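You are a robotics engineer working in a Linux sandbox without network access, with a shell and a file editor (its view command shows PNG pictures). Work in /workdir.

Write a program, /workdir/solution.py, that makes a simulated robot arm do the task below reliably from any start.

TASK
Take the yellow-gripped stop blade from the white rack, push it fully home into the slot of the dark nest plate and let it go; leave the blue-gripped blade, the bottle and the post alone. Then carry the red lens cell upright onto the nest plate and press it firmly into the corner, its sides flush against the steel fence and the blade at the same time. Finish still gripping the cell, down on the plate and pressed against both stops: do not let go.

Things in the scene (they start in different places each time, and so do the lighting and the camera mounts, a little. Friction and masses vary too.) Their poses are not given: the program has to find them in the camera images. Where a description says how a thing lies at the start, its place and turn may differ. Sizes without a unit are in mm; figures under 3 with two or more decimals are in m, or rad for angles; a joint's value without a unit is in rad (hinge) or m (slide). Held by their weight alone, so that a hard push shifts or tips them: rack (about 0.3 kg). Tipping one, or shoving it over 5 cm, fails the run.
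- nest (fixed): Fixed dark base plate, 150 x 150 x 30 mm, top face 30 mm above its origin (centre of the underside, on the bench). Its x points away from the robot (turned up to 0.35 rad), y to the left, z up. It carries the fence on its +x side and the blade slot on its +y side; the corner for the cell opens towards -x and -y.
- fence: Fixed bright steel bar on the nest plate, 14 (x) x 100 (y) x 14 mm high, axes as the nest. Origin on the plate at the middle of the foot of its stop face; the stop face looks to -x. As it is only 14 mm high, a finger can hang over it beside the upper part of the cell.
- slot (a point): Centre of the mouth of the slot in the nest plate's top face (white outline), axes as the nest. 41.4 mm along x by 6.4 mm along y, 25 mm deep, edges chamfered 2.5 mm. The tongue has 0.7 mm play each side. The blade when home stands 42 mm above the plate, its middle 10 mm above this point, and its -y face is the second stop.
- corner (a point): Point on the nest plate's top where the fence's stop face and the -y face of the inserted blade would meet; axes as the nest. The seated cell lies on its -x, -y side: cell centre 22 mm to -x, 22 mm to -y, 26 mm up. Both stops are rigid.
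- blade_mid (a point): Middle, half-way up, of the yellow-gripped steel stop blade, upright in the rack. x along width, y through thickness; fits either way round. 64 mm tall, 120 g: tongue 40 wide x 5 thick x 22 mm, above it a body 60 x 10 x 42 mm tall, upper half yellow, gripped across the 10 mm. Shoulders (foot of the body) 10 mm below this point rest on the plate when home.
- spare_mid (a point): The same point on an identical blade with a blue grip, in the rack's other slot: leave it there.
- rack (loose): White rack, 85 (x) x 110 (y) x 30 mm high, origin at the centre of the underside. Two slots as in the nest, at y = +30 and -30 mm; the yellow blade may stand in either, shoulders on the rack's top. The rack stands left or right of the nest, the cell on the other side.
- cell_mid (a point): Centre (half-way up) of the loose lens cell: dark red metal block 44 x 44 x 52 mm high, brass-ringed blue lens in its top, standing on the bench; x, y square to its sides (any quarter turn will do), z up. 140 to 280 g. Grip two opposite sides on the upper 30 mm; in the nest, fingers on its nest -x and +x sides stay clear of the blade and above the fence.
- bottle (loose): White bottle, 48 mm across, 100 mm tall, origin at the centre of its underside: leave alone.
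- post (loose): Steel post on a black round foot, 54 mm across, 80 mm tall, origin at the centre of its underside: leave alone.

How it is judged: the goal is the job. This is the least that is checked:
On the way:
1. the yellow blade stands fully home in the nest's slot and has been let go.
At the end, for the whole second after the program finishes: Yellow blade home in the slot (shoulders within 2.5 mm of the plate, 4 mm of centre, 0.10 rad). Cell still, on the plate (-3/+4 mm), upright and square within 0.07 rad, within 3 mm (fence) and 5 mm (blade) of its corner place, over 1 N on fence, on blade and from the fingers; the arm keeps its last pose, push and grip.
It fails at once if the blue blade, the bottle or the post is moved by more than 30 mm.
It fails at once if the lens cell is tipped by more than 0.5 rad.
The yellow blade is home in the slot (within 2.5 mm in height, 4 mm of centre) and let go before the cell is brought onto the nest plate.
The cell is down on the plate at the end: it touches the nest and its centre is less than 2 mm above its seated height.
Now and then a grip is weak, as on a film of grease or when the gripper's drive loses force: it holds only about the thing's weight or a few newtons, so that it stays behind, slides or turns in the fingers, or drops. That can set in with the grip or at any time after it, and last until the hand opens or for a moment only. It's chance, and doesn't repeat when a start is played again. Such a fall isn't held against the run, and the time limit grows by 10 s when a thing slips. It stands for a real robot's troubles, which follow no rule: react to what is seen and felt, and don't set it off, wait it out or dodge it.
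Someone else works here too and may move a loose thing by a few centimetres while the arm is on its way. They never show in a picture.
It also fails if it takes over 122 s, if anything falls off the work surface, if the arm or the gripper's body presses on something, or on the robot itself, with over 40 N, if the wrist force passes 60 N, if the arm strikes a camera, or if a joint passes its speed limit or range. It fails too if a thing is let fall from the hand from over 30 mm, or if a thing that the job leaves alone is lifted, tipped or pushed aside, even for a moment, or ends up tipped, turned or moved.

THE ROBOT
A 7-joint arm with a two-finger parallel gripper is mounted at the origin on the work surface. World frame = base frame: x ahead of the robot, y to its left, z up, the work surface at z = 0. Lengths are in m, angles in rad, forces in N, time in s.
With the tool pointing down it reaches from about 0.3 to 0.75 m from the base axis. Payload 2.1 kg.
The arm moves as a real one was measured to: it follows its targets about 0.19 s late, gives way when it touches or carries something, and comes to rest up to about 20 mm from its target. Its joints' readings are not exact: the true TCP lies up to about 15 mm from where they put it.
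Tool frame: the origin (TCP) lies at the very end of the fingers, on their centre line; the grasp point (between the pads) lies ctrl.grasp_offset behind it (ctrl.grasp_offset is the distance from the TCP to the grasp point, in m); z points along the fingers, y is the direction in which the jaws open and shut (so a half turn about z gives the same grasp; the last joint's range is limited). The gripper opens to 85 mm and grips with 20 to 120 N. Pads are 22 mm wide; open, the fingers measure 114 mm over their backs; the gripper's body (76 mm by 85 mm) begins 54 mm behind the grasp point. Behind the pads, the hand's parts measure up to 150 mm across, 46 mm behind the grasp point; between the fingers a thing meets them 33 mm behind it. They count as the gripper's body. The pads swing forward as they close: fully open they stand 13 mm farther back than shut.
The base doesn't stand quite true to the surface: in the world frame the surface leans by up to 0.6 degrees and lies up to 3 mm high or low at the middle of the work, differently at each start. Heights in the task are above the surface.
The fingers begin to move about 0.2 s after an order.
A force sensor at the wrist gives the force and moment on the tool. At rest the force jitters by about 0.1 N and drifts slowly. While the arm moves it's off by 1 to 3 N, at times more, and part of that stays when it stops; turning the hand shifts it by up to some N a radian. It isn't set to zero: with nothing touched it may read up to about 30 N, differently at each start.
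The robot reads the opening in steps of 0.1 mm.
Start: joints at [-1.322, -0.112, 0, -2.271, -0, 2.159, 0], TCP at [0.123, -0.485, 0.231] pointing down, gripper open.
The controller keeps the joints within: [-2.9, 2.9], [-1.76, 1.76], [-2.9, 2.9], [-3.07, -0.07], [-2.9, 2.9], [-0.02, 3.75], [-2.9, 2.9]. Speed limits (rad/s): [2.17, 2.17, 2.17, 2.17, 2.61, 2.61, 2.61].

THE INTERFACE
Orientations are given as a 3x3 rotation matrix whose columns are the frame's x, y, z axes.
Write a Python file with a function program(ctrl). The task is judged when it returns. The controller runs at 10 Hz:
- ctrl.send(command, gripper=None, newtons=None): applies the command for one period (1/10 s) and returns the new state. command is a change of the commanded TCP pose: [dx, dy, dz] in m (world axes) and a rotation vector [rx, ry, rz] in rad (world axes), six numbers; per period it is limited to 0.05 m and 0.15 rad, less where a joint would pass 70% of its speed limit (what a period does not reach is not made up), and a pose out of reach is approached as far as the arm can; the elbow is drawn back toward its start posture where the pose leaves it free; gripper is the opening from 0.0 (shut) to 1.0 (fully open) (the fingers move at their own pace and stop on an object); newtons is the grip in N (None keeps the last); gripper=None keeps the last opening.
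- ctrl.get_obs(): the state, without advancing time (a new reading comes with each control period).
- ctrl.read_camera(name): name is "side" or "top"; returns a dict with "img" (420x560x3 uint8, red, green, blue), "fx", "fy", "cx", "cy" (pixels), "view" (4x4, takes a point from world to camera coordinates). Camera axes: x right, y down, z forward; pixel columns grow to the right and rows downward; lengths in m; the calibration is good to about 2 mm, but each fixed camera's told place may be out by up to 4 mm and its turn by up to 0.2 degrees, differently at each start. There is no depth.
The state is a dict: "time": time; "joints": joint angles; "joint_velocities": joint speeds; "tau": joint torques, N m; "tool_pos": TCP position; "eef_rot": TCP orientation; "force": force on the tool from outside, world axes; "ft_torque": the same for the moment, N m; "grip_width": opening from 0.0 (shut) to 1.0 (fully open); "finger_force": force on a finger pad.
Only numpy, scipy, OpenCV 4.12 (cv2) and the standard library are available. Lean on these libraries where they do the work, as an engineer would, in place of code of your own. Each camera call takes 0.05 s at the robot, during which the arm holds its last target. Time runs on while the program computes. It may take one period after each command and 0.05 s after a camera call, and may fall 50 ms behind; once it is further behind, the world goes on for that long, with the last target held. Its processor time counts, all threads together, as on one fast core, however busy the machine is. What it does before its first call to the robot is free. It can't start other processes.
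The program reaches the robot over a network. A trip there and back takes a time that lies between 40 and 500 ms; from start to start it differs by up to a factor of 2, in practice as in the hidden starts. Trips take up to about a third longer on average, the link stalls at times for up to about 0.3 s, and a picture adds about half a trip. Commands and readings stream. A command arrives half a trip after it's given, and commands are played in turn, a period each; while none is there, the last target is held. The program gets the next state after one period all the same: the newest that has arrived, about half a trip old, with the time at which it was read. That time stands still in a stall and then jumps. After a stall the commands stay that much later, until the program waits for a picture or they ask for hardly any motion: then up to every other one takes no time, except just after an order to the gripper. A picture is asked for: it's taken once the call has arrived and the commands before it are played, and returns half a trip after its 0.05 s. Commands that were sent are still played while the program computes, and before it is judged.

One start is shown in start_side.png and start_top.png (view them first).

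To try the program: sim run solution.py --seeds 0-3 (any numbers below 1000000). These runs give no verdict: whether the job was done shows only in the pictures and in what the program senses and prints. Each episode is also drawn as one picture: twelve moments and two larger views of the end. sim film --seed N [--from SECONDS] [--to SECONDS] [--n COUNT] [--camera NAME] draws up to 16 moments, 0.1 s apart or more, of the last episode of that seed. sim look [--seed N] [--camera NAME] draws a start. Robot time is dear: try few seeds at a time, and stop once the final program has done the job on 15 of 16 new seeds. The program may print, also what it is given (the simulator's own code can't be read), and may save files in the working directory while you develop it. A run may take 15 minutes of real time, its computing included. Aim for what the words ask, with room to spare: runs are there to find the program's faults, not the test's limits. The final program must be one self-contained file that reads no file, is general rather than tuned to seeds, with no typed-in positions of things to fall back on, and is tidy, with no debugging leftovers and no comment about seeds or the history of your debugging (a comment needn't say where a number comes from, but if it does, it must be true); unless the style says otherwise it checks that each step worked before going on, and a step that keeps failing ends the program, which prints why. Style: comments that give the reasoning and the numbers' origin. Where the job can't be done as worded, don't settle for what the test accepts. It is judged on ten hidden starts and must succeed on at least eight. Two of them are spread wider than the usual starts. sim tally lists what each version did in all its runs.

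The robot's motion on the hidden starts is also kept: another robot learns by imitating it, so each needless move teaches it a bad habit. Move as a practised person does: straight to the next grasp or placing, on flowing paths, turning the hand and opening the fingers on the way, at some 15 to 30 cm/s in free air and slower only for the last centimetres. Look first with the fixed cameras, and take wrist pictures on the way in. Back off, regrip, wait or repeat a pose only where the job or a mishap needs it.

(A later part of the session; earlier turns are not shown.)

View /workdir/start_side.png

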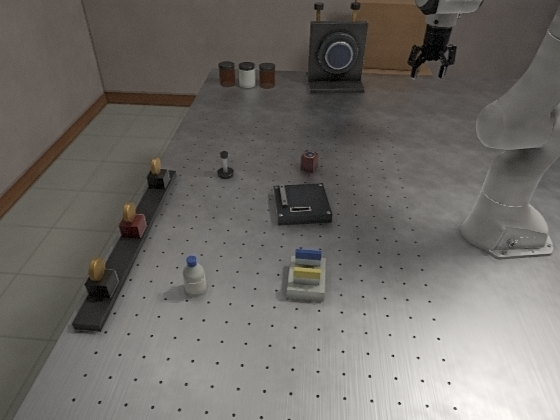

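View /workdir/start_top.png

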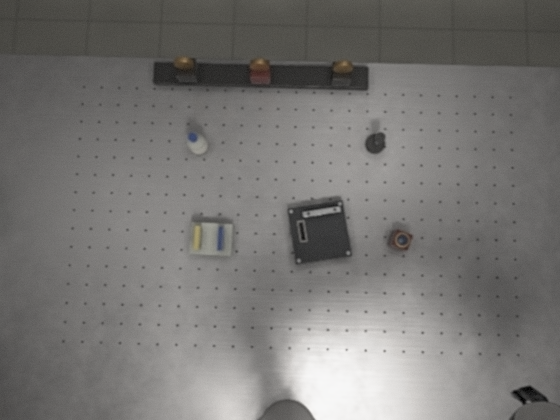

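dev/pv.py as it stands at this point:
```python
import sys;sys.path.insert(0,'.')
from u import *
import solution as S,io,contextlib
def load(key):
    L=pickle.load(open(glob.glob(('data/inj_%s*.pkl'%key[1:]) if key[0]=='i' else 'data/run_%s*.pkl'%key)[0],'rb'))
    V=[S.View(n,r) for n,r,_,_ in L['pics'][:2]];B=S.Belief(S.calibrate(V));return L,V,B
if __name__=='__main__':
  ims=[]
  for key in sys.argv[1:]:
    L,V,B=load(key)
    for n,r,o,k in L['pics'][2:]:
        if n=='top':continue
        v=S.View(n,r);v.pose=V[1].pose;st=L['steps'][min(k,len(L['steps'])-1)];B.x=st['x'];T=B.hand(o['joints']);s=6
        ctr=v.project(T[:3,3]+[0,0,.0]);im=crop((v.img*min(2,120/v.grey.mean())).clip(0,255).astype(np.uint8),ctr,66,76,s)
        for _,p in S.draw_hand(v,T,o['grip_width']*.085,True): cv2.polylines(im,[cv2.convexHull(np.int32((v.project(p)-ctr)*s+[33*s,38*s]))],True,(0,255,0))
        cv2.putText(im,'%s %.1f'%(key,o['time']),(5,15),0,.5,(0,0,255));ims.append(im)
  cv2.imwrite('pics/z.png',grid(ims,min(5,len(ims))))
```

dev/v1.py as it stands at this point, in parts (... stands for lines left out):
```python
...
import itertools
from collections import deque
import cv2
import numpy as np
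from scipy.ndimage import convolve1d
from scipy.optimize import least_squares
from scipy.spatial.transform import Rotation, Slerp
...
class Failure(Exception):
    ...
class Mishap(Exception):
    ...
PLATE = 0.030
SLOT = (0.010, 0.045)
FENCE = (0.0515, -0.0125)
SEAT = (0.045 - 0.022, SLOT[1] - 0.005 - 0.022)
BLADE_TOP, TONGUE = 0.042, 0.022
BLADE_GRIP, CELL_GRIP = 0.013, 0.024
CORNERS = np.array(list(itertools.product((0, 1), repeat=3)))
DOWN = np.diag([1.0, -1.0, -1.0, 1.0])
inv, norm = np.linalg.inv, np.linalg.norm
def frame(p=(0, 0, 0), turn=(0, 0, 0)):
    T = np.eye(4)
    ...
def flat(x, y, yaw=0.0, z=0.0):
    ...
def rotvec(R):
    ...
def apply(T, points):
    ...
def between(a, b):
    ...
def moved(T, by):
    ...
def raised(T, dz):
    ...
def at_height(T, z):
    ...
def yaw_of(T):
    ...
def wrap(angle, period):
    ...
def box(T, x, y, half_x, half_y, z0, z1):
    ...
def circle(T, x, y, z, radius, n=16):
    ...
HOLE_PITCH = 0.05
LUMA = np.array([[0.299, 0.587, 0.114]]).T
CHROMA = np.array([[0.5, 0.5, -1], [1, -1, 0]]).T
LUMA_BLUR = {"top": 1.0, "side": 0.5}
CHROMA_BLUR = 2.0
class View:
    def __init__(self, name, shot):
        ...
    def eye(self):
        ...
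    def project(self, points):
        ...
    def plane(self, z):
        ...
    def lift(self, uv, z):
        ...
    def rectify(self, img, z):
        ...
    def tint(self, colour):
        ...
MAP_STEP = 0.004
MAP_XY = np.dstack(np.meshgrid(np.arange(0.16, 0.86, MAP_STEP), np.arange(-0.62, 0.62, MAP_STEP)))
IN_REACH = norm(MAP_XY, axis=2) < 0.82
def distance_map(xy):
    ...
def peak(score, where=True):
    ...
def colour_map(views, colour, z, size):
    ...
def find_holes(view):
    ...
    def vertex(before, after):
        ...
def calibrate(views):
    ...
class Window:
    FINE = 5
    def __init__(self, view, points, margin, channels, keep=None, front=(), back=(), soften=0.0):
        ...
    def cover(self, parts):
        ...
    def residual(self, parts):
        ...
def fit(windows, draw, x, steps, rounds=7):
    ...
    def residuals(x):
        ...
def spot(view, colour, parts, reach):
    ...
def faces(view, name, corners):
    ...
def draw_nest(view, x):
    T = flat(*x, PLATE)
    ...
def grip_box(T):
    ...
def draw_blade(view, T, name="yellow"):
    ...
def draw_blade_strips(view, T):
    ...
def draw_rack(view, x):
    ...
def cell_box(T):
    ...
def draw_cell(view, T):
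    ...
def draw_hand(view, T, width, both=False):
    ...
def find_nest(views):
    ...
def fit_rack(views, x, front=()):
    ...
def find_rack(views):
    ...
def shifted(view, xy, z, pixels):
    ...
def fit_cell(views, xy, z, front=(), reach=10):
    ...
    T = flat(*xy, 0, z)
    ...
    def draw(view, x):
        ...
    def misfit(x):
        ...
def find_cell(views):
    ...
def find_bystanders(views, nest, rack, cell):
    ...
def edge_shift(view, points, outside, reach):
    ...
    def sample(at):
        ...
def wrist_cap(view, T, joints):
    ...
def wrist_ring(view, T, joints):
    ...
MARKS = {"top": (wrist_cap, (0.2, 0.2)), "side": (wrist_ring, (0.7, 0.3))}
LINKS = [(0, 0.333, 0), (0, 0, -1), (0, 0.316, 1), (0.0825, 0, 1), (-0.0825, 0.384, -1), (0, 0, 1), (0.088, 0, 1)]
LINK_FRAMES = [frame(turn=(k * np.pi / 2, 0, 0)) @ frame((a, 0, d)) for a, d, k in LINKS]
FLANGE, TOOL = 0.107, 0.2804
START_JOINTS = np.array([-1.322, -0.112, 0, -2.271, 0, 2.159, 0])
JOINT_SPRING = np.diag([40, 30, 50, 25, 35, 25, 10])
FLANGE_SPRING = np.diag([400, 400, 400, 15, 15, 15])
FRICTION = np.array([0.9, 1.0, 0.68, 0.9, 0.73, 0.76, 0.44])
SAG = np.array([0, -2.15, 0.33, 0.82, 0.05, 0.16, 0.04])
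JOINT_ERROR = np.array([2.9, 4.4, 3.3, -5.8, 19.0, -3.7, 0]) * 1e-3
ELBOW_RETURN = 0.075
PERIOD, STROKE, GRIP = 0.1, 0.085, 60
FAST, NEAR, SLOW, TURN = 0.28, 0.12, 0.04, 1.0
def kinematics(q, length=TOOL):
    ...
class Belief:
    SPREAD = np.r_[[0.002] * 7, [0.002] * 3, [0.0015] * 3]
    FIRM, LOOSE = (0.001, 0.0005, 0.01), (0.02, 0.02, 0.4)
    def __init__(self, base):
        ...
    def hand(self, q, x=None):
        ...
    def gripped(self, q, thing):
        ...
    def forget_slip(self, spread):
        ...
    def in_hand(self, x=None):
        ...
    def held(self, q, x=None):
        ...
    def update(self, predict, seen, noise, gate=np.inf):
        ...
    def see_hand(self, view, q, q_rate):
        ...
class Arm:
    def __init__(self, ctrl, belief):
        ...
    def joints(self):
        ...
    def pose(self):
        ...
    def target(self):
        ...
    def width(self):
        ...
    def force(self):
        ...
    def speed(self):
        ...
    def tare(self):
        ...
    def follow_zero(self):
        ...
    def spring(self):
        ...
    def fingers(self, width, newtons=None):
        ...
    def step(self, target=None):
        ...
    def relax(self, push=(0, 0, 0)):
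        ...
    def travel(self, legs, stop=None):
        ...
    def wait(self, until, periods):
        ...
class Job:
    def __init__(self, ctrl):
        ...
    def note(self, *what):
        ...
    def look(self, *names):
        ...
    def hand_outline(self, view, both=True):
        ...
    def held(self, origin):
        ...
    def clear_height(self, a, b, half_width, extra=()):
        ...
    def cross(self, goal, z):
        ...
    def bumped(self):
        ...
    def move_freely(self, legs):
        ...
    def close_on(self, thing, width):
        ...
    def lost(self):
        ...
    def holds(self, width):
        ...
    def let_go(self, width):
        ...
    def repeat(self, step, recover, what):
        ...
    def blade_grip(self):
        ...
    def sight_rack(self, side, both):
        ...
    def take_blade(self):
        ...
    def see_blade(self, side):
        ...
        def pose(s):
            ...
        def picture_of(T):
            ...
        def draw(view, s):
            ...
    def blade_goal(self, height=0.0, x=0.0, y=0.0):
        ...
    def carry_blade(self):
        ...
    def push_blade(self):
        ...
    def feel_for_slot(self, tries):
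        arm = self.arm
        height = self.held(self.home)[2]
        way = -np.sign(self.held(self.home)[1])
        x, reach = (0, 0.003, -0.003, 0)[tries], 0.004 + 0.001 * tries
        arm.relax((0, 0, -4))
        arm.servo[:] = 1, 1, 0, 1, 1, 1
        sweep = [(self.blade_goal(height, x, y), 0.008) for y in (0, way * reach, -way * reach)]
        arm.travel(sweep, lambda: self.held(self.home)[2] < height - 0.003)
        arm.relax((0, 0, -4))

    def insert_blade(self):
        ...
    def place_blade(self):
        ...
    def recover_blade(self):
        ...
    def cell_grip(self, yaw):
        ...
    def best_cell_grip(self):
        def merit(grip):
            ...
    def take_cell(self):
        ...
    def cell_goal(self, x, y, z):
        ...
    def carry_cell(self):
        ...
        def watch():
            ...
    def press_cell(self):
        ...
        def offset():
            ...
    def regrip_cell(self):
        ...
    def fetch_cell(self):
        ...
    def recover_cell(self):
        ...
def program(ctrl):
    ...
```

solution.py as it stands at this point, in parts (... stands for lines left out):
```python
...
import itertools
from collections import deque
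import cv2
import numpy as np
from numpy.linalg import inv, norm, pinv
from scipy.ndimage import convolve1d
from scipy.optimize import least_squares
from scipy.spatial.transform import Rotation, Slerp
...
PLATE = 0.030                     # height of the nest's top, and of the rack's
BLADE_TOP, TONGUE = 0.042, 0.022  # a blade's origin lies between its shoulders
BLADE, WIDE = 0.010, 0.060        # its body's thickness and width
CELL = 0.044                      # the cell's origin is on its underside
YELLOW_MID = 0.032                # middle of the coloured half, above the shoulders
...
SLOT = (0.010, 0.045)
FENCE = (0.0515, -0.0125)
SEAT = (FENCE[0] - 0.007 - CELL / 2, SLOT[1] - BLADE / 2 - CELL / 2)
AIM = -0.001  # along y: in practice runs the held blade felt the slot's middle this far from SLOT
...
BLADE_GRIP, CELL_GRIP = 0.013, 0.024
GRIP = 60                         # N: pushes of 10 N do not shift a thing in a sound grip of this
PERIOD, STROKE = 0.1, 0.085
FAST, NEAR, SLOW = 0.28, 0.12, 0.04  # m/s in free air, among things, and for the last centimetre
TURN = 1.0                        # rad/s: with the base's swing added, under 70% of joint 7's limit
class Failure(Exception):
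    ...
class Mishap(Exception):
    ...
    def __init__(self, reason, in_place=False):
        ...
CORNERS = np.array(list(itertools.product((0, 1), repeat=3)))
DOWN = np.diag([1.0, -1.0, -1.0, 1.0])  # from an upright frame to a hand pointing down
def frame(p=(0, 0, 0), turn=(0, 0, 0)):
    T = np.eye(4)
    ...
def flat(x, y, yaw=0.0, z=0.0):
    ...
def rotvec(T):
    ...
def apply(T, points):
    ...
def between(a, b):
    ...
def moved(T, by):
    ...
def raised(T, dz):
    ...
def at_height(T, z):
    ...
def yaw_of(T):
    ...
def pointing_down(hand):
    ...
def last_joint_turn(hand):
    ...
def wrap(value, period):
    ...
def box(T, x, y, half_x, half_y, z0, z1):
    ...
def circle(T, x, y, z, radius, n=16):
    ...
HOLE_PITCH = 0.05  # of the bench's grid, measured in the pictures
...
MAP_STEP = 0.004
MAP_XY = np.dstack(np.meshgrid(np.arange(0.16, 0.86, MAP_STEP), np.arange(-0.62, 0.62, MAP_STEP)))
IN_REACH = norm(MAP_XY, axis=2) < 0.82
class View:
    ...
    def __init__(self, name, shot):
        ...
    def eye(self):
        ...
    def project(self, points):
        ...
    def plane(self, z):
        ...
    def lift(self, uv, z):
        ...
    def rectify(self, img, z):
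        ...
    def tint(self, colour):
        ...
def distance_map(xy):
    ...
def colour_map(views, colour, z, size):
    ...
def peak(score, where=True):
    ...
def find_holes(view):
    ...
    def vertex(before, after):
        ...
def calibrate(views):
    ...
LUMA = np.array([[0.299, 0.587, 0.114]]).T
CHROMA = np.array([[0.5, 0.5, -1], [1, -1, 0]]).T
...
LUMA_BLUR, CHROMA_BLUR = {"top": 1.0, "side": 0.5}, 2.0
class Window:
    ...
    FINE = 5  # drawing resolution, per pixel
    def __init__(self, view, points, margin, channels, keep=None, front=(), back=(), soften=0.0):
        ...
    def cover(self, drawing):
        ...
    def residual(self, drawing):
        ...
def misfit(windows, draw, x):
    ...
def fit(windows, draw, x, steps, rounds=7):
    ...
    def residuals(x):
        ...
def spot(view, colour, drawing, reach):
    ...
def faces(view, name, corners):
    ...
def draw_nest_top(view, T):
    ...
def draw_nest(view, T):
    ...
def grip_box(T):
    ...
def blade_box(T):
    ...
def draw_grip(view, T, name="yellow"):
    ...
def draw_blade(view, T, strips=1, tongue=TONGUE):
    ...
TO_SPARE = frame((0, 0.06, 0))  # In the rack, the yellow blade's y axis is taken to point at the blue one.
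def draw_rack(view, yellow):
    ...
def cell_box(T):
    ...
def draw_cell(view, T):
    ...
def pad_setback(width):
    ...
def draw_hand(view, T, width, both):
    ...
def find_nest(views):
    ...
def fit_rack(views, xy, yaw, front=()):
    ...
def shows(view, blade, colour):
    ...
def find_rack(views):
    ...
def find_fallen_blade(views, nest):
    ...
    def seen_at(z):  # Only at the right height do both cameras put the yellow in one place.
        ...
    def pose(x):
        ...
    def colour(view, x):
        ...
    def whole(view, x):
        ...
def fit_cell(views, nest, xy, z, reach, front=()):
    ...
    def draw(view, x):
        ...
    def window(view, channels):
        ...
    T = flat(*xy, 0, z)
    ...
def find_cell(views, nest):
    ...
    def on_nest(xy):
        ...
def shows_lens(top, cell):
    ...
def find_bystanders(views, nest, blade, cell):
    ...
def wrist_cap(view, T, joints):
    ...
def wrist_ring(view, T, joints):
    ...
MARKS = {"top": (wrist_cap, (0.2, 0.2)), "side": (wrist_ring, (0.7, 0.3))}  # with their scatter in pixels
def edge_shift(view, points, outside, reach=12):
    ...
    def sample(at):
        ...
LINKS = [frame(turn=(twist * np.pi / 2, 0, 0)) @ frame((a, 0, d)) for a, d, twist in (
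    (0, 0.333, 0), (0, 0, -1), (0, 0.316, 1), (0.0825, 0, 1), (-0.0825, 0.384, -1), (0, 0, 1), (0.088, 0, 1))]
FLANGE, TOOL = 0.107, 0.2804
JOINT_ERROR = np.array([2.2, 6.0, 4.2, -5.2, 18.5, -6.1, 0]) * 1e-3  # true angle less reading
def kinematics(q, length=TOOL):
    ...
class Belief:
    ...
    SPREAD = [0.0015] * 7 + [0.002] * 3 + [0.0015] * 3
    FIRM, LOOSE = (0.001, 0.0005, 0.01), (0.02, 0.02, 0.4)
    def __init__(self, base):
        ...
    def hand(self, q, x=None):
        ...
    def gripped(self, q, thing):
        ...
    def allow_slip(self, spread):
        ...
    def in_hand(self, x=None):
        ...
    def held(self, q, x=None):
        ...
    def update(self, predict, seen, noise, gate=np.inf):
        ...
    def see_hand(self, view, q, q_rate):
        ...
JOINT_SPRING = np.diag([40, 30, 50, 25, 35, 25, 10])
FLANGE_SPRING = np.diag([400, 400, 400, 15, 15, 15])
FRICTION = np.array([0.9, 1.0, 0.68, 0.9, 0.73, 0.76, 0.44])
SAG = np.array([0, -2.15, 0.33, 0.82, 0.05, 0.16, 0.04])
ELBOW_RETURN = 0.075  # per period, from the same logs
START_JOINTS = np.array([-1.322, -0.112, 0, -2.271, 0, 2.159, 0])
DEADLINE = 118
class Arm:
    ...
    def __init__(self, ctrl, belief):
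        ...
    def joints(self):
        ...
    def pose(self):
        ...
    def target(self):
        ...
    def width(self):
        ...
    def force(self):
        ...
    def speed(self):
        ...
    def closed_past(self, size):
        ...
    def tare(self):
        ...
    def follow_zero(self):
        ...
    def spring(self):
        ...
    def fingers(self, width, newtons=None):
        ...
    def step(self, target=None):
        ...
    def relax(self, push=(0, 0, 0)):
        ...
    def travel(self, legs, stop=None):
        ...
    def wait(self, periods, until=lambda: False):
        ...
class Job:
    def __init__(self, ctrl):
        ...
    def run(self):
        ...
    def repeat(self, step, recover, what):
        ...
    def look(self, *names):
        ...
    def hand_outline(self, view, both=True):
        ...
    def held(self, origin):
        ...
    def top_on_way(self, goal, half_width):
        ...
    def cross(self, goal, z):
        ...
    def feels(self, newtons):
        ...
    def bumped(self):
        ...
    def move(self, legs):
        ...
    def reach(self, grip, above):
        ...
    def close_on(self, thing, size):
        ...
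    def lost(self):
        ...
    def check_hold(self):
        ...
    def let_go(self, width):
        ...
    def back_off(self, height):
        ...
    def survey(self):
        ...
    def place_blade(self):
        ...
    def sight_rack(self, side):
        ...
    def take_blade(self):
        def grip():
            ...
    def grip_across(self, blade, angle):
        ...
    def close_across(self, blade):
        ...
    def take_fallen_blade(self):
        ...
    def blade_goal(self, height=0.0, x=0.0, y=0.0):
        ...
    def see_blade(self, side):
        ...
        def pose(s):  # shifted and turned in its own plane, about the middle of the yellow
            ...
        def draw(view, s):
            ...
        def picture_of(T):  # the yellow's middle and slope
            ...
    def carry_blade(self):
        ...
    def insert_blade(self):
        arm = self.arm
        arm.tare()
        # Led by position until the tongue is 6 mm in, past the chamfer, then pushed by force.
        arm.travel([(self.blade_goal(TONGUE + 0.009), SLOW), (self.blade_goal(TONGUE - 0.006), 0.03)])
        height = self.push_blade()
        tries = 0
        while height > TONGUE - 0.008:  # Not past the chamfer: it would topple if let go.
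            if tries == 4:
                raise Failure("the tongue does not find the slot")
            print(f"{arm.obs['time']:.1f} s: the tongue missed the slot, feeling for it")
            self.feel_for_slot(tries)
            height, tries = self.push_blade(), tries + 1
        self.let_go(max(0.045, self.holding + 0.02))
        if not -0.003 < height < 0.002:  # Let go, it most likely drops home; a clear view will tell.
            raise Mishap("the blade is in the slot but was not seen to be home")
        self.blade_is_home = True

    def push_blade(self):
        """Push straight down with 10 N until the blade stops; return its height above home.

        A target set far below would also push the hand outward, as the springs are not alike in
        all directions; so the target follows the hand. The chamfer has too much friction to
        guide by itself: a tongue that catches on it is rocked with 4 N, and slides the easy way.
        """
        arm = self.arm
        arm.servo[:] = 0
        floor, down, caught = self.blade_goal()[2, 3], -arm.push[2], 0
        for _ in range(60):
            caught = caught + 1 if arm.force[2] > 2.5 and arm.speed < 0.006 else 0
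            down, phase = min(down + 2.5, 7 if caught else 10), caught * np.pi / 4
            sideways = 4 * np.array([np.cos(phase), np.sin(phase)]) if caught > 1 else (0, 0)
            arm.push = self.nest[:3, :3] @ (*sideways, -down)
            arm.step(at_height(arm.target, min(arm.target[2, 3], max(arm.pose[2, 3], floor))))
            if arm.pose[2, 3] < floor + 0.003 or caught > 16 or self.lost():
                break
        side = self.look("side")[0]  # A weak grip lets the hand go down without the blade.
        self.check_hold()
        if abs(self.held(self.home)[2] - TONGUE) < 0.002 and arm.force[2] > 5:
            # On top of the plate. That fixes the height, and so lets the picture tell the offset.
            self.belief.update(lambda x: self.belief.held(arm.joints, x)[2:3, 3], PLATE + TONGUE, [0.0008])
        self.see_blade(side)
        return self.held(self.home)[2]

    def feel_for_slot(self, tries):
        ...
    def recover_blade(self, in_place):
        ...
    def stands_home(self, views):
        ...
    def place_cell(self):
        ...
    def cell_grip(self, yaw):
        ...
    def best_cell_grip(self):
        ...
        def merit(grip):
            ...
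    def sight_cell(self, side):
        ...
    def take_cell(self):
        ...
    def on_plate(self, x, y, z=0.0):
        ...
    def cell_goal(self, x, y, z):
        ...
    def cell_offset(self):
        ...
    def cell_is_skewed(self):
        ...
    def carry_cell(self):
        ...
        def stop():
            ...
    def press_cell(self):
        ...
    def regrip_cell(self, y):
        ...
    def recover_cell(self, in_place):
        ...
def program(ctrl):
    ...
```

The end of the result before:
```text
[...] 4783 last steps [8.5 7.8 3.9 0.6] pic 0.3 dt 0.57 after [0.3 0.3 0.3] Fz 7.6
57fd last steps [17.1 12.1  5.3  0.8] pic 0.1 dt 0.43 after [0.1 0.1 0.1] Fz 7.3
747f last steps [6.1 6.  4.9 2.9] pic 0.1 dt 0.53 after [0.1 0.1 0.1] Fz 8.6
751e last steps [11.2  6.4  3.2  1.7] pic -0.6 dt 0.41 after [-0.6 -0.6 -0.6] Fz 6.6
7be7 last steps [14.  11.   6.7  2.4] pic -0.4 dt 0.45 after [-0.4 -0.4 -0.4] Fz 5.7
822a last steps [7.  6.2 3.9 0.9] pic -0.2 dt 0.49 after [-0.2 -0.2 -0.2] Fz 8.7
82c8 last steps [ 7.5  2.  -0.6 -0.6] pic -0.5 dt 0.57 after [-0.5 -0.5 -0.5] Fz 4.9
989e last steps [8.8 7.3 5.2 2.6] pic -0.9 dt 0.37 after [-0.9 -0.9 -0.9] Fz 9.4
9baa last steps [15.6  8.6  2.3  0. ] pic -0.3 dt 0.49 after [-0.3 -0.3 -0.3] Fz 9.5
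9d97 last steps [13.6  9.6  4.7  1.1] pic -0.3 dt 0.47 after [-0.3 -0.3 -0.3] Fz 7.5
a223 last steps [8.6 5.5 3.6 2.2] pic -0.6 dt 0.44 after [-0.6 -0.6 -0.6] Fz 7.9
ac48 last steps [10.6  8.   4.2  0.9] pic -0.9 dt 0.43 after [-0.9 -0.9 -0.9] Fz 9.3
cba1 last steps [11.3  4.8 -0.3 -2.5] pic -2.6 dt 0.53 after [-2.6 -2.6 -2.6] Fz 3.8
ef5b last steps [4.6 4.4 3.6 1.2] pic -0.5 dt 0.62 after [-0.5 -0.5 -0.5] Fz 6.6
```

```bash
cd /workdir && cat > dev/r6.py <<'E'
from pv import *
import types
np.set_printoptions(precision=1,suppress=True,linewidth=200)
rng=np.random.default_rng(0)
for fn in sorted(glob.glob('data/run_*')+glob.glob('data/inj_*')):
    key=('i' if 'inj' in fn else '')+fn[9:13]
    if key in('1467','i0c1d','i3e14','0a97'):continue
    L,V,B0=load(key);nest=S.find_nest(V)
    P=[(n,r,o,k) for n,r,o,k in L['pics'][2:]]
    idx=[i for i,(n,r,o,k) in enumerate(P) if n=='side' and o['grip_width']<.15 and o['finger_force']>20 and k<len(L['steps'])]
    if len(idx)<2: continue
    out=[]
    for slip,noise in((0,0),(0,2),(0,2),(0,2),(2,0),(4,0),(8,0),(12,0),(-4,0),(-8,0)):
        B=S.Belief(B0.base);J=S.Job.__new__(S.Job);J.belief=B;J.nest=nest;J.home=nest@S.flat(*S.SLOT)
        for i,(n,r,o,k) in enumerate(P[:idx[-1]+1]):
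            r=dict(r)
            if i==idx[-1] and noise: r['img']=(r['img']+rng.normal(0,noise,r['img'].shape)).clip(0,255).astype(np.uint8)
            v=S.View(n,r);v.pose=V[n=='side'].pose;B.see_hand(v,o['joints'],o['joint_velocities'])
            J.arm=types.SimpleNamespace(joints=o['joints'],pose=B.hand(o['joints']),width=o['grip_width']*.085)
            if i in idx:
                if B.grasp is None: B.gripped(*L['steps'][k-1]['grasp'])
                if i==idx[-1]: B.x[14]+=slip*1e-3
                J.see_blade(v)
        out.append(J.held(J.home)[2]*1e3)
    print(key,np.array(out))
E
python3 dev/r6.py
```

```text
i0a97 [-0.  -0.4  0.1  0.1 -1.7 -3.3 -0.7 -0.5 -0.6 -0.6]
i3871 [-0.3 -0.6 -0.6 -0.7 -2.1  0.5  0.2  0.5  3.2  0.5]
i7a69 [ 0.5  0.4  0.4  0.4 -1.3  1.5  1.5  1.4  3.8  1.5]
if2c2 [ 0.1  0.1  0.1  0.1 -1.6 -0.1 -0.  -0.1 -0.  -0.1]
0c1d [ 0.6  0.6  0.6  0.6 -1.1 -2.7 -0.5 -0.5 -0.5 -0.5]
11b8 [-0.1 -0.1 -0.1 -0.1 -1.7 -3.3 -1.2 -1.2 -1.2 -1.1]
1e88 [-0.2 -0.3 -0.3 -0.3  1.9  1.9  0.4  0.5  3.   0.4]
1ee4 [-0.1 -0.  -0.  -0.  -1.8 -3.5 -0.3 -0.3 -0.2 -0.3]
3e14 [-0.1 -0.2 -0.2 -0.2 -1.8 -3.5 -0.7 -0.7 -0.7 -0.7]
414d [-0.4 -0.4 -0.4 -0.4 -2.  -0.   0.  -0.   3.   0. ]
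4559 [-0.2 -0.2 -0.2 -0.2 -1.9 -0.1 -0.2 -0.1  3.2 -0.1]
4783 [ 0.1 -0.  -0.   0.  -1.6 -3.2 -0.7 -0.7 -0.7 -0.6]
57fd [ 0.1  0.1  0.1  0.1 -1.6 -3.4 -0.4 -0.4 -0.4 -0.4]
747f [-0.1 -0.1 -0.1 -0.1 -1.7 -3.3 -0.8 -0.8 -0.8 -0.8]
751e [-0.6 -0.7 -0.6 -0.8 -2.3 -0.3 -0.4 -0.4  2.9 -0.4]
7be7 [-0.4 -0.4 -0.5 -0.4 -2.3 -4.1 -1.  -0.9 -0.9 -0.9]
822a [ -0.2  -0.2  -0.2  -0.2  -2.2  -4.2  -8.2 -12.2   3.8   7.8]
82c8 [-0.4 -0.4 -0.4 -0.4 -2.3 -4.1 -0.7 -0.8 -0.8 -0.7]
989e [-0.5 -0.9 -0.9 -0.9  2.   1.9  1.7  1.8  2.8  2. ]
9baa [-0.2 -0.2 -0.2 -0.2 -2.  -3.7 -0.5 -0.5 -0.5 -0.5]
9d97 [-0.3 -0.3 -0.3 -0.3 -1.9 -3.6 -0.5 -0.5 -0.4 -0.5]
a223 [-0.6 -0.6 -0.6 -0.6 -2.4 -4.1 -0.9 -0.8 -0.9 -0.9]
ac48 [-0.8 -0.8 -0.8 -0.8 -2.6 -0.4 -0.4 -0.4  2.8 -0.4]
cba1 [-1.8 -1.8 -1.8 -1.8 -3.6 -1.2 -1.2 -1.2  1.7 -1.2]
ef5b [-0.4 -0.4 -0.4 -0.4 -2.   0.   0.1  0.1  2.9  0.1]
```

```bash
cd /workdir && python3 - <<'E'
s=open('solution.py').read()
def R(a,b):
    global s
    assert s.count(a)==1,a
    s=s.replace(a,b)
R('''        if abs(self.held(self.home)[2] - TONGUE) < 0.002 and arm.force[2] > 5:
''','''        height = self.held(self.home)[2]
        if height < -0.002:  # Lower than home: the fingers slid, and only the picture can tell.
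            self.belief.allow_slip(Belief.LOOSE)
        elif abs(height - TONGUE) < 0.002 and arm.force[2] > 5:
''')
R("if not -0.003 < height < 0.002:","if abs(height) > 0.0025:")
open('solution.py','w').write(s)
E
cp solution.py dev/v5.py; md5sum solution.py; sim run solution.py --seeds 400-403 | grep -v printed
```

```text
a2191d7ee517295eda0b2e0664f595f0  solution.py
seed 400: ran (28.99 s, 0.8 s of it while the program computed)
  peaks (forces smoothed over 0.04 s; joint_speed as a share of its limit): {'wrist_N': 13.68, 'joint_speed': 0.48}
    Done: the blade is home, and the hand holds the cell with 10 N toward the fence, 9 N toward the blade and 6 N down.
seed 401: ran (25.96 s, 0.63 s of it while the program computed)
  peaks (forces smoothed over 0.04 s; joint_speed as a share of its limit): {'wrist_N': 14.78, 'joint_speed': 0.52}; upsets: ['cell was moved 19 mm at 15.7 s']
    Done: the blade is home, and the hand holds the cell with 10 N toward the fence, 10 N toward the blade and 7 N down.
seed 402: ran (26.76 s, 0.72 s of it while the program computed)
  peaks (forces smoothed over 0.04 s; joint_speed as a share of its limit): {'wrist_N': 15.4, 'joint_speed': 0.47}; upsets: ['cell was moved 20 mm at 8.9 s']
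    Done: the blade is home, and the hand holds the cell with 10 N toward the fence, 10 N toward the blade and 7 N down.
seed 403: ran (27.23 s, 0.68 s of it while the program computed)
  peaks (forces smoothed over 0.04 s; joint_speed as a share of its limit): {'wrist_N': 14.6, 'joint_speed': 0.52}; upsets: ['cell was moved 28 mm at 3.0 s']
    Done: the blade is home, and the hand holds the cell with 10 N toward the fence, 10 N toward the blade and 8 N down.
seed 400 drawn, picture: /workdir/pics/film_101_400.png
seed 401 drawn, picture: /workdir/pics/film_101_401.png
seed 402 drawn, picture: /workdir/pics/film_101_402.png
seed 403 drawn, picture: /workdir/pics/film_101_403.png
4 run
```

```bash
cd /workdir && sim run solution.py --seeds 404-407 | grep -v printed
```

```text
seed 404: ran (26.73 s, 0.81 s of it while the program computed)
  peaks (forces smoothed over 0.04 s; joint_speed as a share of its limit): {'wrist_N': 16.4, 'joint_speed': 0.33}; upsets: ['cell was moved 27 mm at 2.9 s']
    Done: the blade is home, and the hand holds the cell with 11 N toward the fence, 11 N toward the blade and 8 N down.
seed 405: ran (30.24 s, 0.54 s of it while the program computed)
  peaks (forces smoothed over 0.04 s; joint_speed as a share of its limit): {'wrist_N': 14.91, 'joint_speed': 0.3}
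    Done: the blade is home, and the hand holds the cell with 11 N toward the fence, 10 N toward the blade and 6 N down.
seed 406: ran (27.72 s, 0.62 s of it while the program computed)
  peaks (forces smoothed over 0.04 s; joint_speed as a share of its limit): {'wrist_N': 13.87, 'joint_speed': 0.54}
    Done: the blade is home, and the hand holds the cell with 10 N toward the fence, 9 N toward the blade and 6 N down.
seed 407: ran (27.81 s, 0.89 s of it while the program computed)
  peaks (forces smoothed over 0.04 s; joint_speed as a share of its limit): {'wrist_N': 14.67, 'joint_speed': 0.58}
    Done: the blade is home, and the hand holds the cell with 10 N toward the fence, 10 N toward the blade and 6 N down.
seed 404 drawn, picture: /workdir/pics/film_105_404.png
seed 405 drawn, picture: /workdir/pics/film_105_405.png
seed 406 drawn, picture: /workdir/pics/film_105_406.png
seed 407 drawn, picture: /workdir/pics/film_105_407.png
4 run
```

```bash
cd /workdir && sim run solution.py --seeds 408-411 | grep -v printed
```

```text
seed 408: ran (24.99 s, 0.78 s of it while the program computed)
  peaks (forces smoothed over 0.04 s; joint_speed as a share of its limit): {'wrist_N': 14.91, 'joint_speed': 0.53}; upsets: ['cell was moved 26 mm at 8.2 s']
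    Done: the blade is home, and the hand holds the cell with 10 N toward the fence, 10 N toward the blade and 7 N down.
seed 409: ran (27.74 s, 0.72 s of it while the program computed)
  peaks (forces smoothed over 0.04 s; joint_speed as a share of its limit): {'wrist_N': 16.6, 'joint_speed': 0.32}
    Done: the blade is home, and the hand holds the cell with 11 N toward the fence, 9 N toward the blade and 8 N down.
seed 410: ran (30.65 s, 0.7 s of it while the program computed)
  peaks (forces smoothed over 0.04 s; joint_speed as a share of its limit): {'wrist_N': 15.5, 'joint_speed': 0.32}
    Done: the blade is home, and the hand holds the cell with 10 N toward the fence, 10 N toward the blade and 7 N down.
seed 411: ran (27.42 s, 0.86 s of it while the program computed)
  peaks (forces smoothed over 0.04 s; joint_speed as a share of its limit): {'wrist_N': 14.36, 'joint_speed': 0.48}; upsets: ['cell was moved 29 mm at 9.5 s']
    Done: the blade is home, and the hand holds the cell with 10 N toward the fence, 10 N toward the blade and 6 N down.
seed 408 drawn, picture: /workdir/pics/film_109_408.png
seed 409 drawn, picture: /workdir/pics/film_109_409.png
seed 410 drawn, picture: /workdir/pics/film_109_410.png
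seed 411 drawn, picture: /workdir/pics/film_109_411.png
4 run
```

```bash
cd /workdir && sim run solution.py --seeds 412-415 | grep -v printed; python3 - <<'E'
import cv2,glob,numpy as np
ims=[]
for s in range(400,416):
    im=cv2.imread(sorted(glob.glob('/workdir/pics/film_*_%d.png'%s))[-1])[675:,600:].astype(np.float32)
    c=im[130:300,190:440];c=(c*min(2.2,115/c.mean())).clip(0,255).astype(np.uint8)
    c=cv2.resize(c,None,fx=2,fy=2,interpolation=cv2.INTER_CUBIC);cv2.putText(c,str(s),(5,20),0,.7,(0,0,255),2);ims.append(c)
cv2.imwrite('/workdir/pics/z.png',np.vstack([np.hstack(ims[i:i+4]) for i in range(0,16,4)]))
E
sim tally; md5sum solution.py
```

View /workdir/pics/z.png

```text
seed 412: ran (26.87 s, 0.76 s of it while the program computed)
  peaks (forces smoothed over 0.04 s; joint_speed as a share of its limit): {'wrist_N': 13.96, 'joint_speed': 0.42}
    Done: the blade is home, and the hand holds the cell with 10 N toward the fence, 9 N toward the blade and 5 N down.
seed 413: ran (35.08 s, 0.67 s of it while the program computed)
  peaks (forces smoothed over 0.04 s; joint_speed as a share of its limit): {'wrist_N': 14.61, 'joint_speed': 0.41}; upsets: ['cell was moved 29 mm at 22.8 s']
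    15.4 s, placing the blade: the blade is in the slot but was not seen to be home
    Done: the blade is home, and the hand holds the cell with 10 N toward the fence, 9 N toward the blade and 7 N down.
seed 414: ran (28.38 s, 0.57 s of it while the program computed)
  peaks (forces smoothed over 0.04 s; joint_speed as a share of its limit): {'wrist_N': 14.47, 'joint_speed': 0.36}
    Done: the blade is home, and the hand holds the cell with 10 N toward the fence, 10 N toward the blade and 6 N down.
seed 415: ran (29.38 s, 0.61 s of it while the program computed)
  peaks (forces smoothed over 0.04 s; joint_speed as a share of its limit): {'wrist_N': 18.29, 'joint_speed': 0.27}
    7.1 s: the grip is weak, taking it again
    Done: the blade is home, and the hand holds the cell with 11 N toward the fence, 10 N toward the blade and 9 N down.
seed 412 drawn, picture: /workdir/pics/film_113_412.png
seed 413 drawn, picture: /workdir/pics/film_113_413.png
seed 414 drawn, picture: /workdir/pics/film_113_414.png
seed 415 drawn, picture: /workdir/pics/film_113_415.png
4 run
versions 1-14: 75 runs
version 15, solution.py: 4 runs, on seeds 100-103; peak wrist force 18 N, highest fall 0 mm, largest shift of a thing to be left alone 3 mm
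version 16, dev/try.py: 2 runs, on seeds 102-103; peak wrist force 15 N, highest fall 0 mm, largest shift of a thing to be left alone 3 mm
version 17, dev/try.py: 4 runs, on seeds 207,214,221,230; peak wrist force 18 N, highest fall 0 mm, largest shift of a thing to be left alone 3 mm
version 18, dev/try.py: 1 runs, on seeds 227; peak wrist force 15 N, highest fall 0 mm, largest shift of a thing to be left alone 4 mm
version 19, dev/try.py: 2 runs, on seeds 207,214; peak wrist force 18 N, highest fall 0 mm, largest shift of a thing to be left alone 2 mm
version 20, dev/try.py: 1 runs, on seeds 15; peak wrist force 16 N, highest fall 17 mm, largest shift of a thing to be left alone 3 mm
version 21, dev/try.py: 1 runs, on seeds 219; peak wrist force 16 N, highest fall 0 mm, largest shift of a thing to be left alone 0 mm
version 22, dev/try.py: 1 runs, on seeds 219; peak wrist force 16 N, highest fall 0 mm, largest shift of a thing to be left alone 0 mm
version 23, dev/try.py: 1 runs, on seeds 219; peak wrist force 15 N, highest fall 0 mm, largest shift of a thing to be left alone 0 mm
version 24, solution.py: 4 runs, on seeds 300-303; peak wrist force 15 N, highest fall 0 mm, largest shift of a thing to be left alone 2 mm
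version 25, dev/try.py: 1 runs, on seeds 302; peak wrist force 15 N, highest fall 0 mm, largest shift of a thing to be left alone 1 mm
version 26, solution.py as it stands: 16 runs, on seeds 400-415; peak wrist force 18 N, highest fall 0 mm, largest shift of a thing to be left alone 4 mm
a2191d7ee517295eda0b2e0664f595f0  solution.py
```

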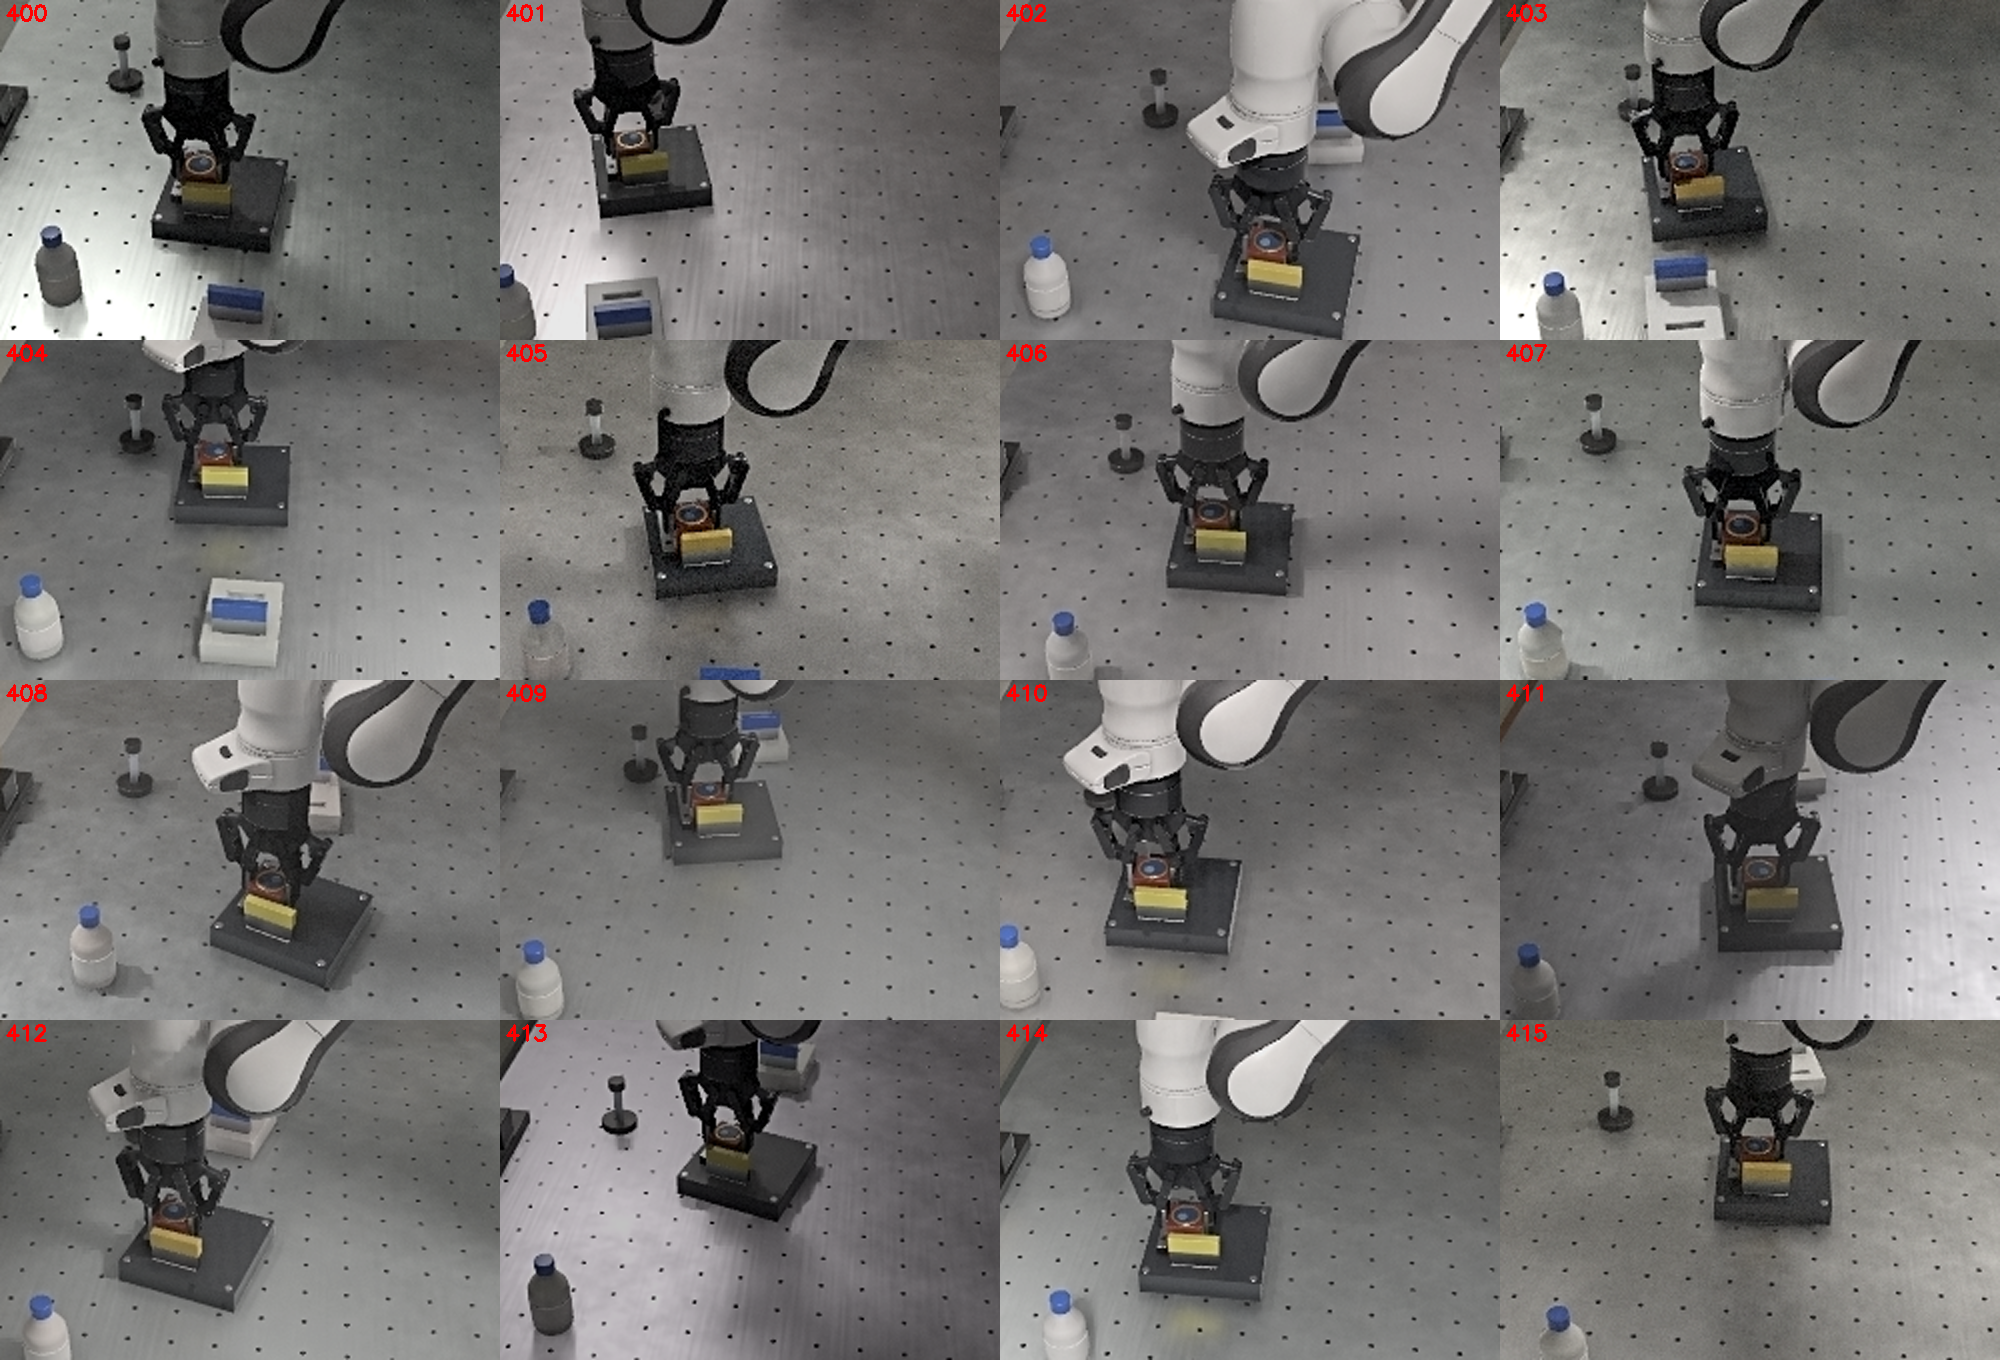

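```bash
cd /workdir && cat > dev/r7.py <<'E'
from pv import *
np.set_printoptions(precision=1,suppress=True,linewidth=200)
for key in ('if2c2','i0a97','i3871','9d97','ac48','822a','989e','747f','4783','1e88'):
    L,V,B=load(key);r=S.find_rack(V);b=r@S.TO_SPARE
    v=S.View('side',L['pics'][-1][1]);v.pose=V[1].pose;out=[]
    for w in (V[1],v):
        W=[S.Window(w,S.grip_box(b),3,S.CHROMA)]
        x,q=S.fit(W,lambda view,p:S.draw_grip(view,b@S.frame((*p,0)),'blue'),(0,0),(.001,.001));out.append(x)
    st=L['steps'];i=next(i for i,s in enumerate(st) if s['grasp'] is not None);B.x=st[i]['x']
    P=np.array([(S.inv(r)@B.hand(s['obs']['joints']))[:3,3] for s in st[i:i+20]]);P-=P[0];P=P[P[:,2]<.024]
    print(key,'blue shift',(out[1]-out[0])*1e3,'hand drift while tongue in rack',P[np.linalg.norm(P[:,:2],axis=1).argmax()]*1e3)
E
python3 dev/r7.py; grep -n -i -E "seed|debug|pickle|open\(" solution.py; wc -l solution.py
```

```text
if2c2 blue shift [ -3.9 -15.7] hand drift while tongue in rack [ 0.7 -0.3 12.6]
i0a97 blue shift [-0.7 -2.3] hand drift while tongue in rack [-0.7 -1.1  2.1]
i3871 blue shift [ 0.7 -0.8] hand drift while tongue in rack [ 0.7  0.1 23.8]
9d97 blue shift [-0.1  0.6] hand drift while tongue in rack [0.1 0.7 6.7]
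ac48 blue shift [  5.5 -10.8] hand drift while tongue in rack [ 0.6 -0.1 17.1]
822a blue shift [-3.  10.6] hand drift while tongue in rack [ 1.   0.6 18.1]
989e blue shift [-1.8 -2. ] hand drift while tongue in rack [-0.3 -0.1 21.1]
747f blue shift [-0.6  2.2] hand drift while tongue in rack [0.6 1.  4.9]
4783 blue shift [-0.6  2. ] hand drift while tongue in rack [0.3 0.9 7.9]
1e88 blue shift [  1.8 -19.6] hand drift while tongue in rack [0.  0.5 6.6]
1357 solution.py
```

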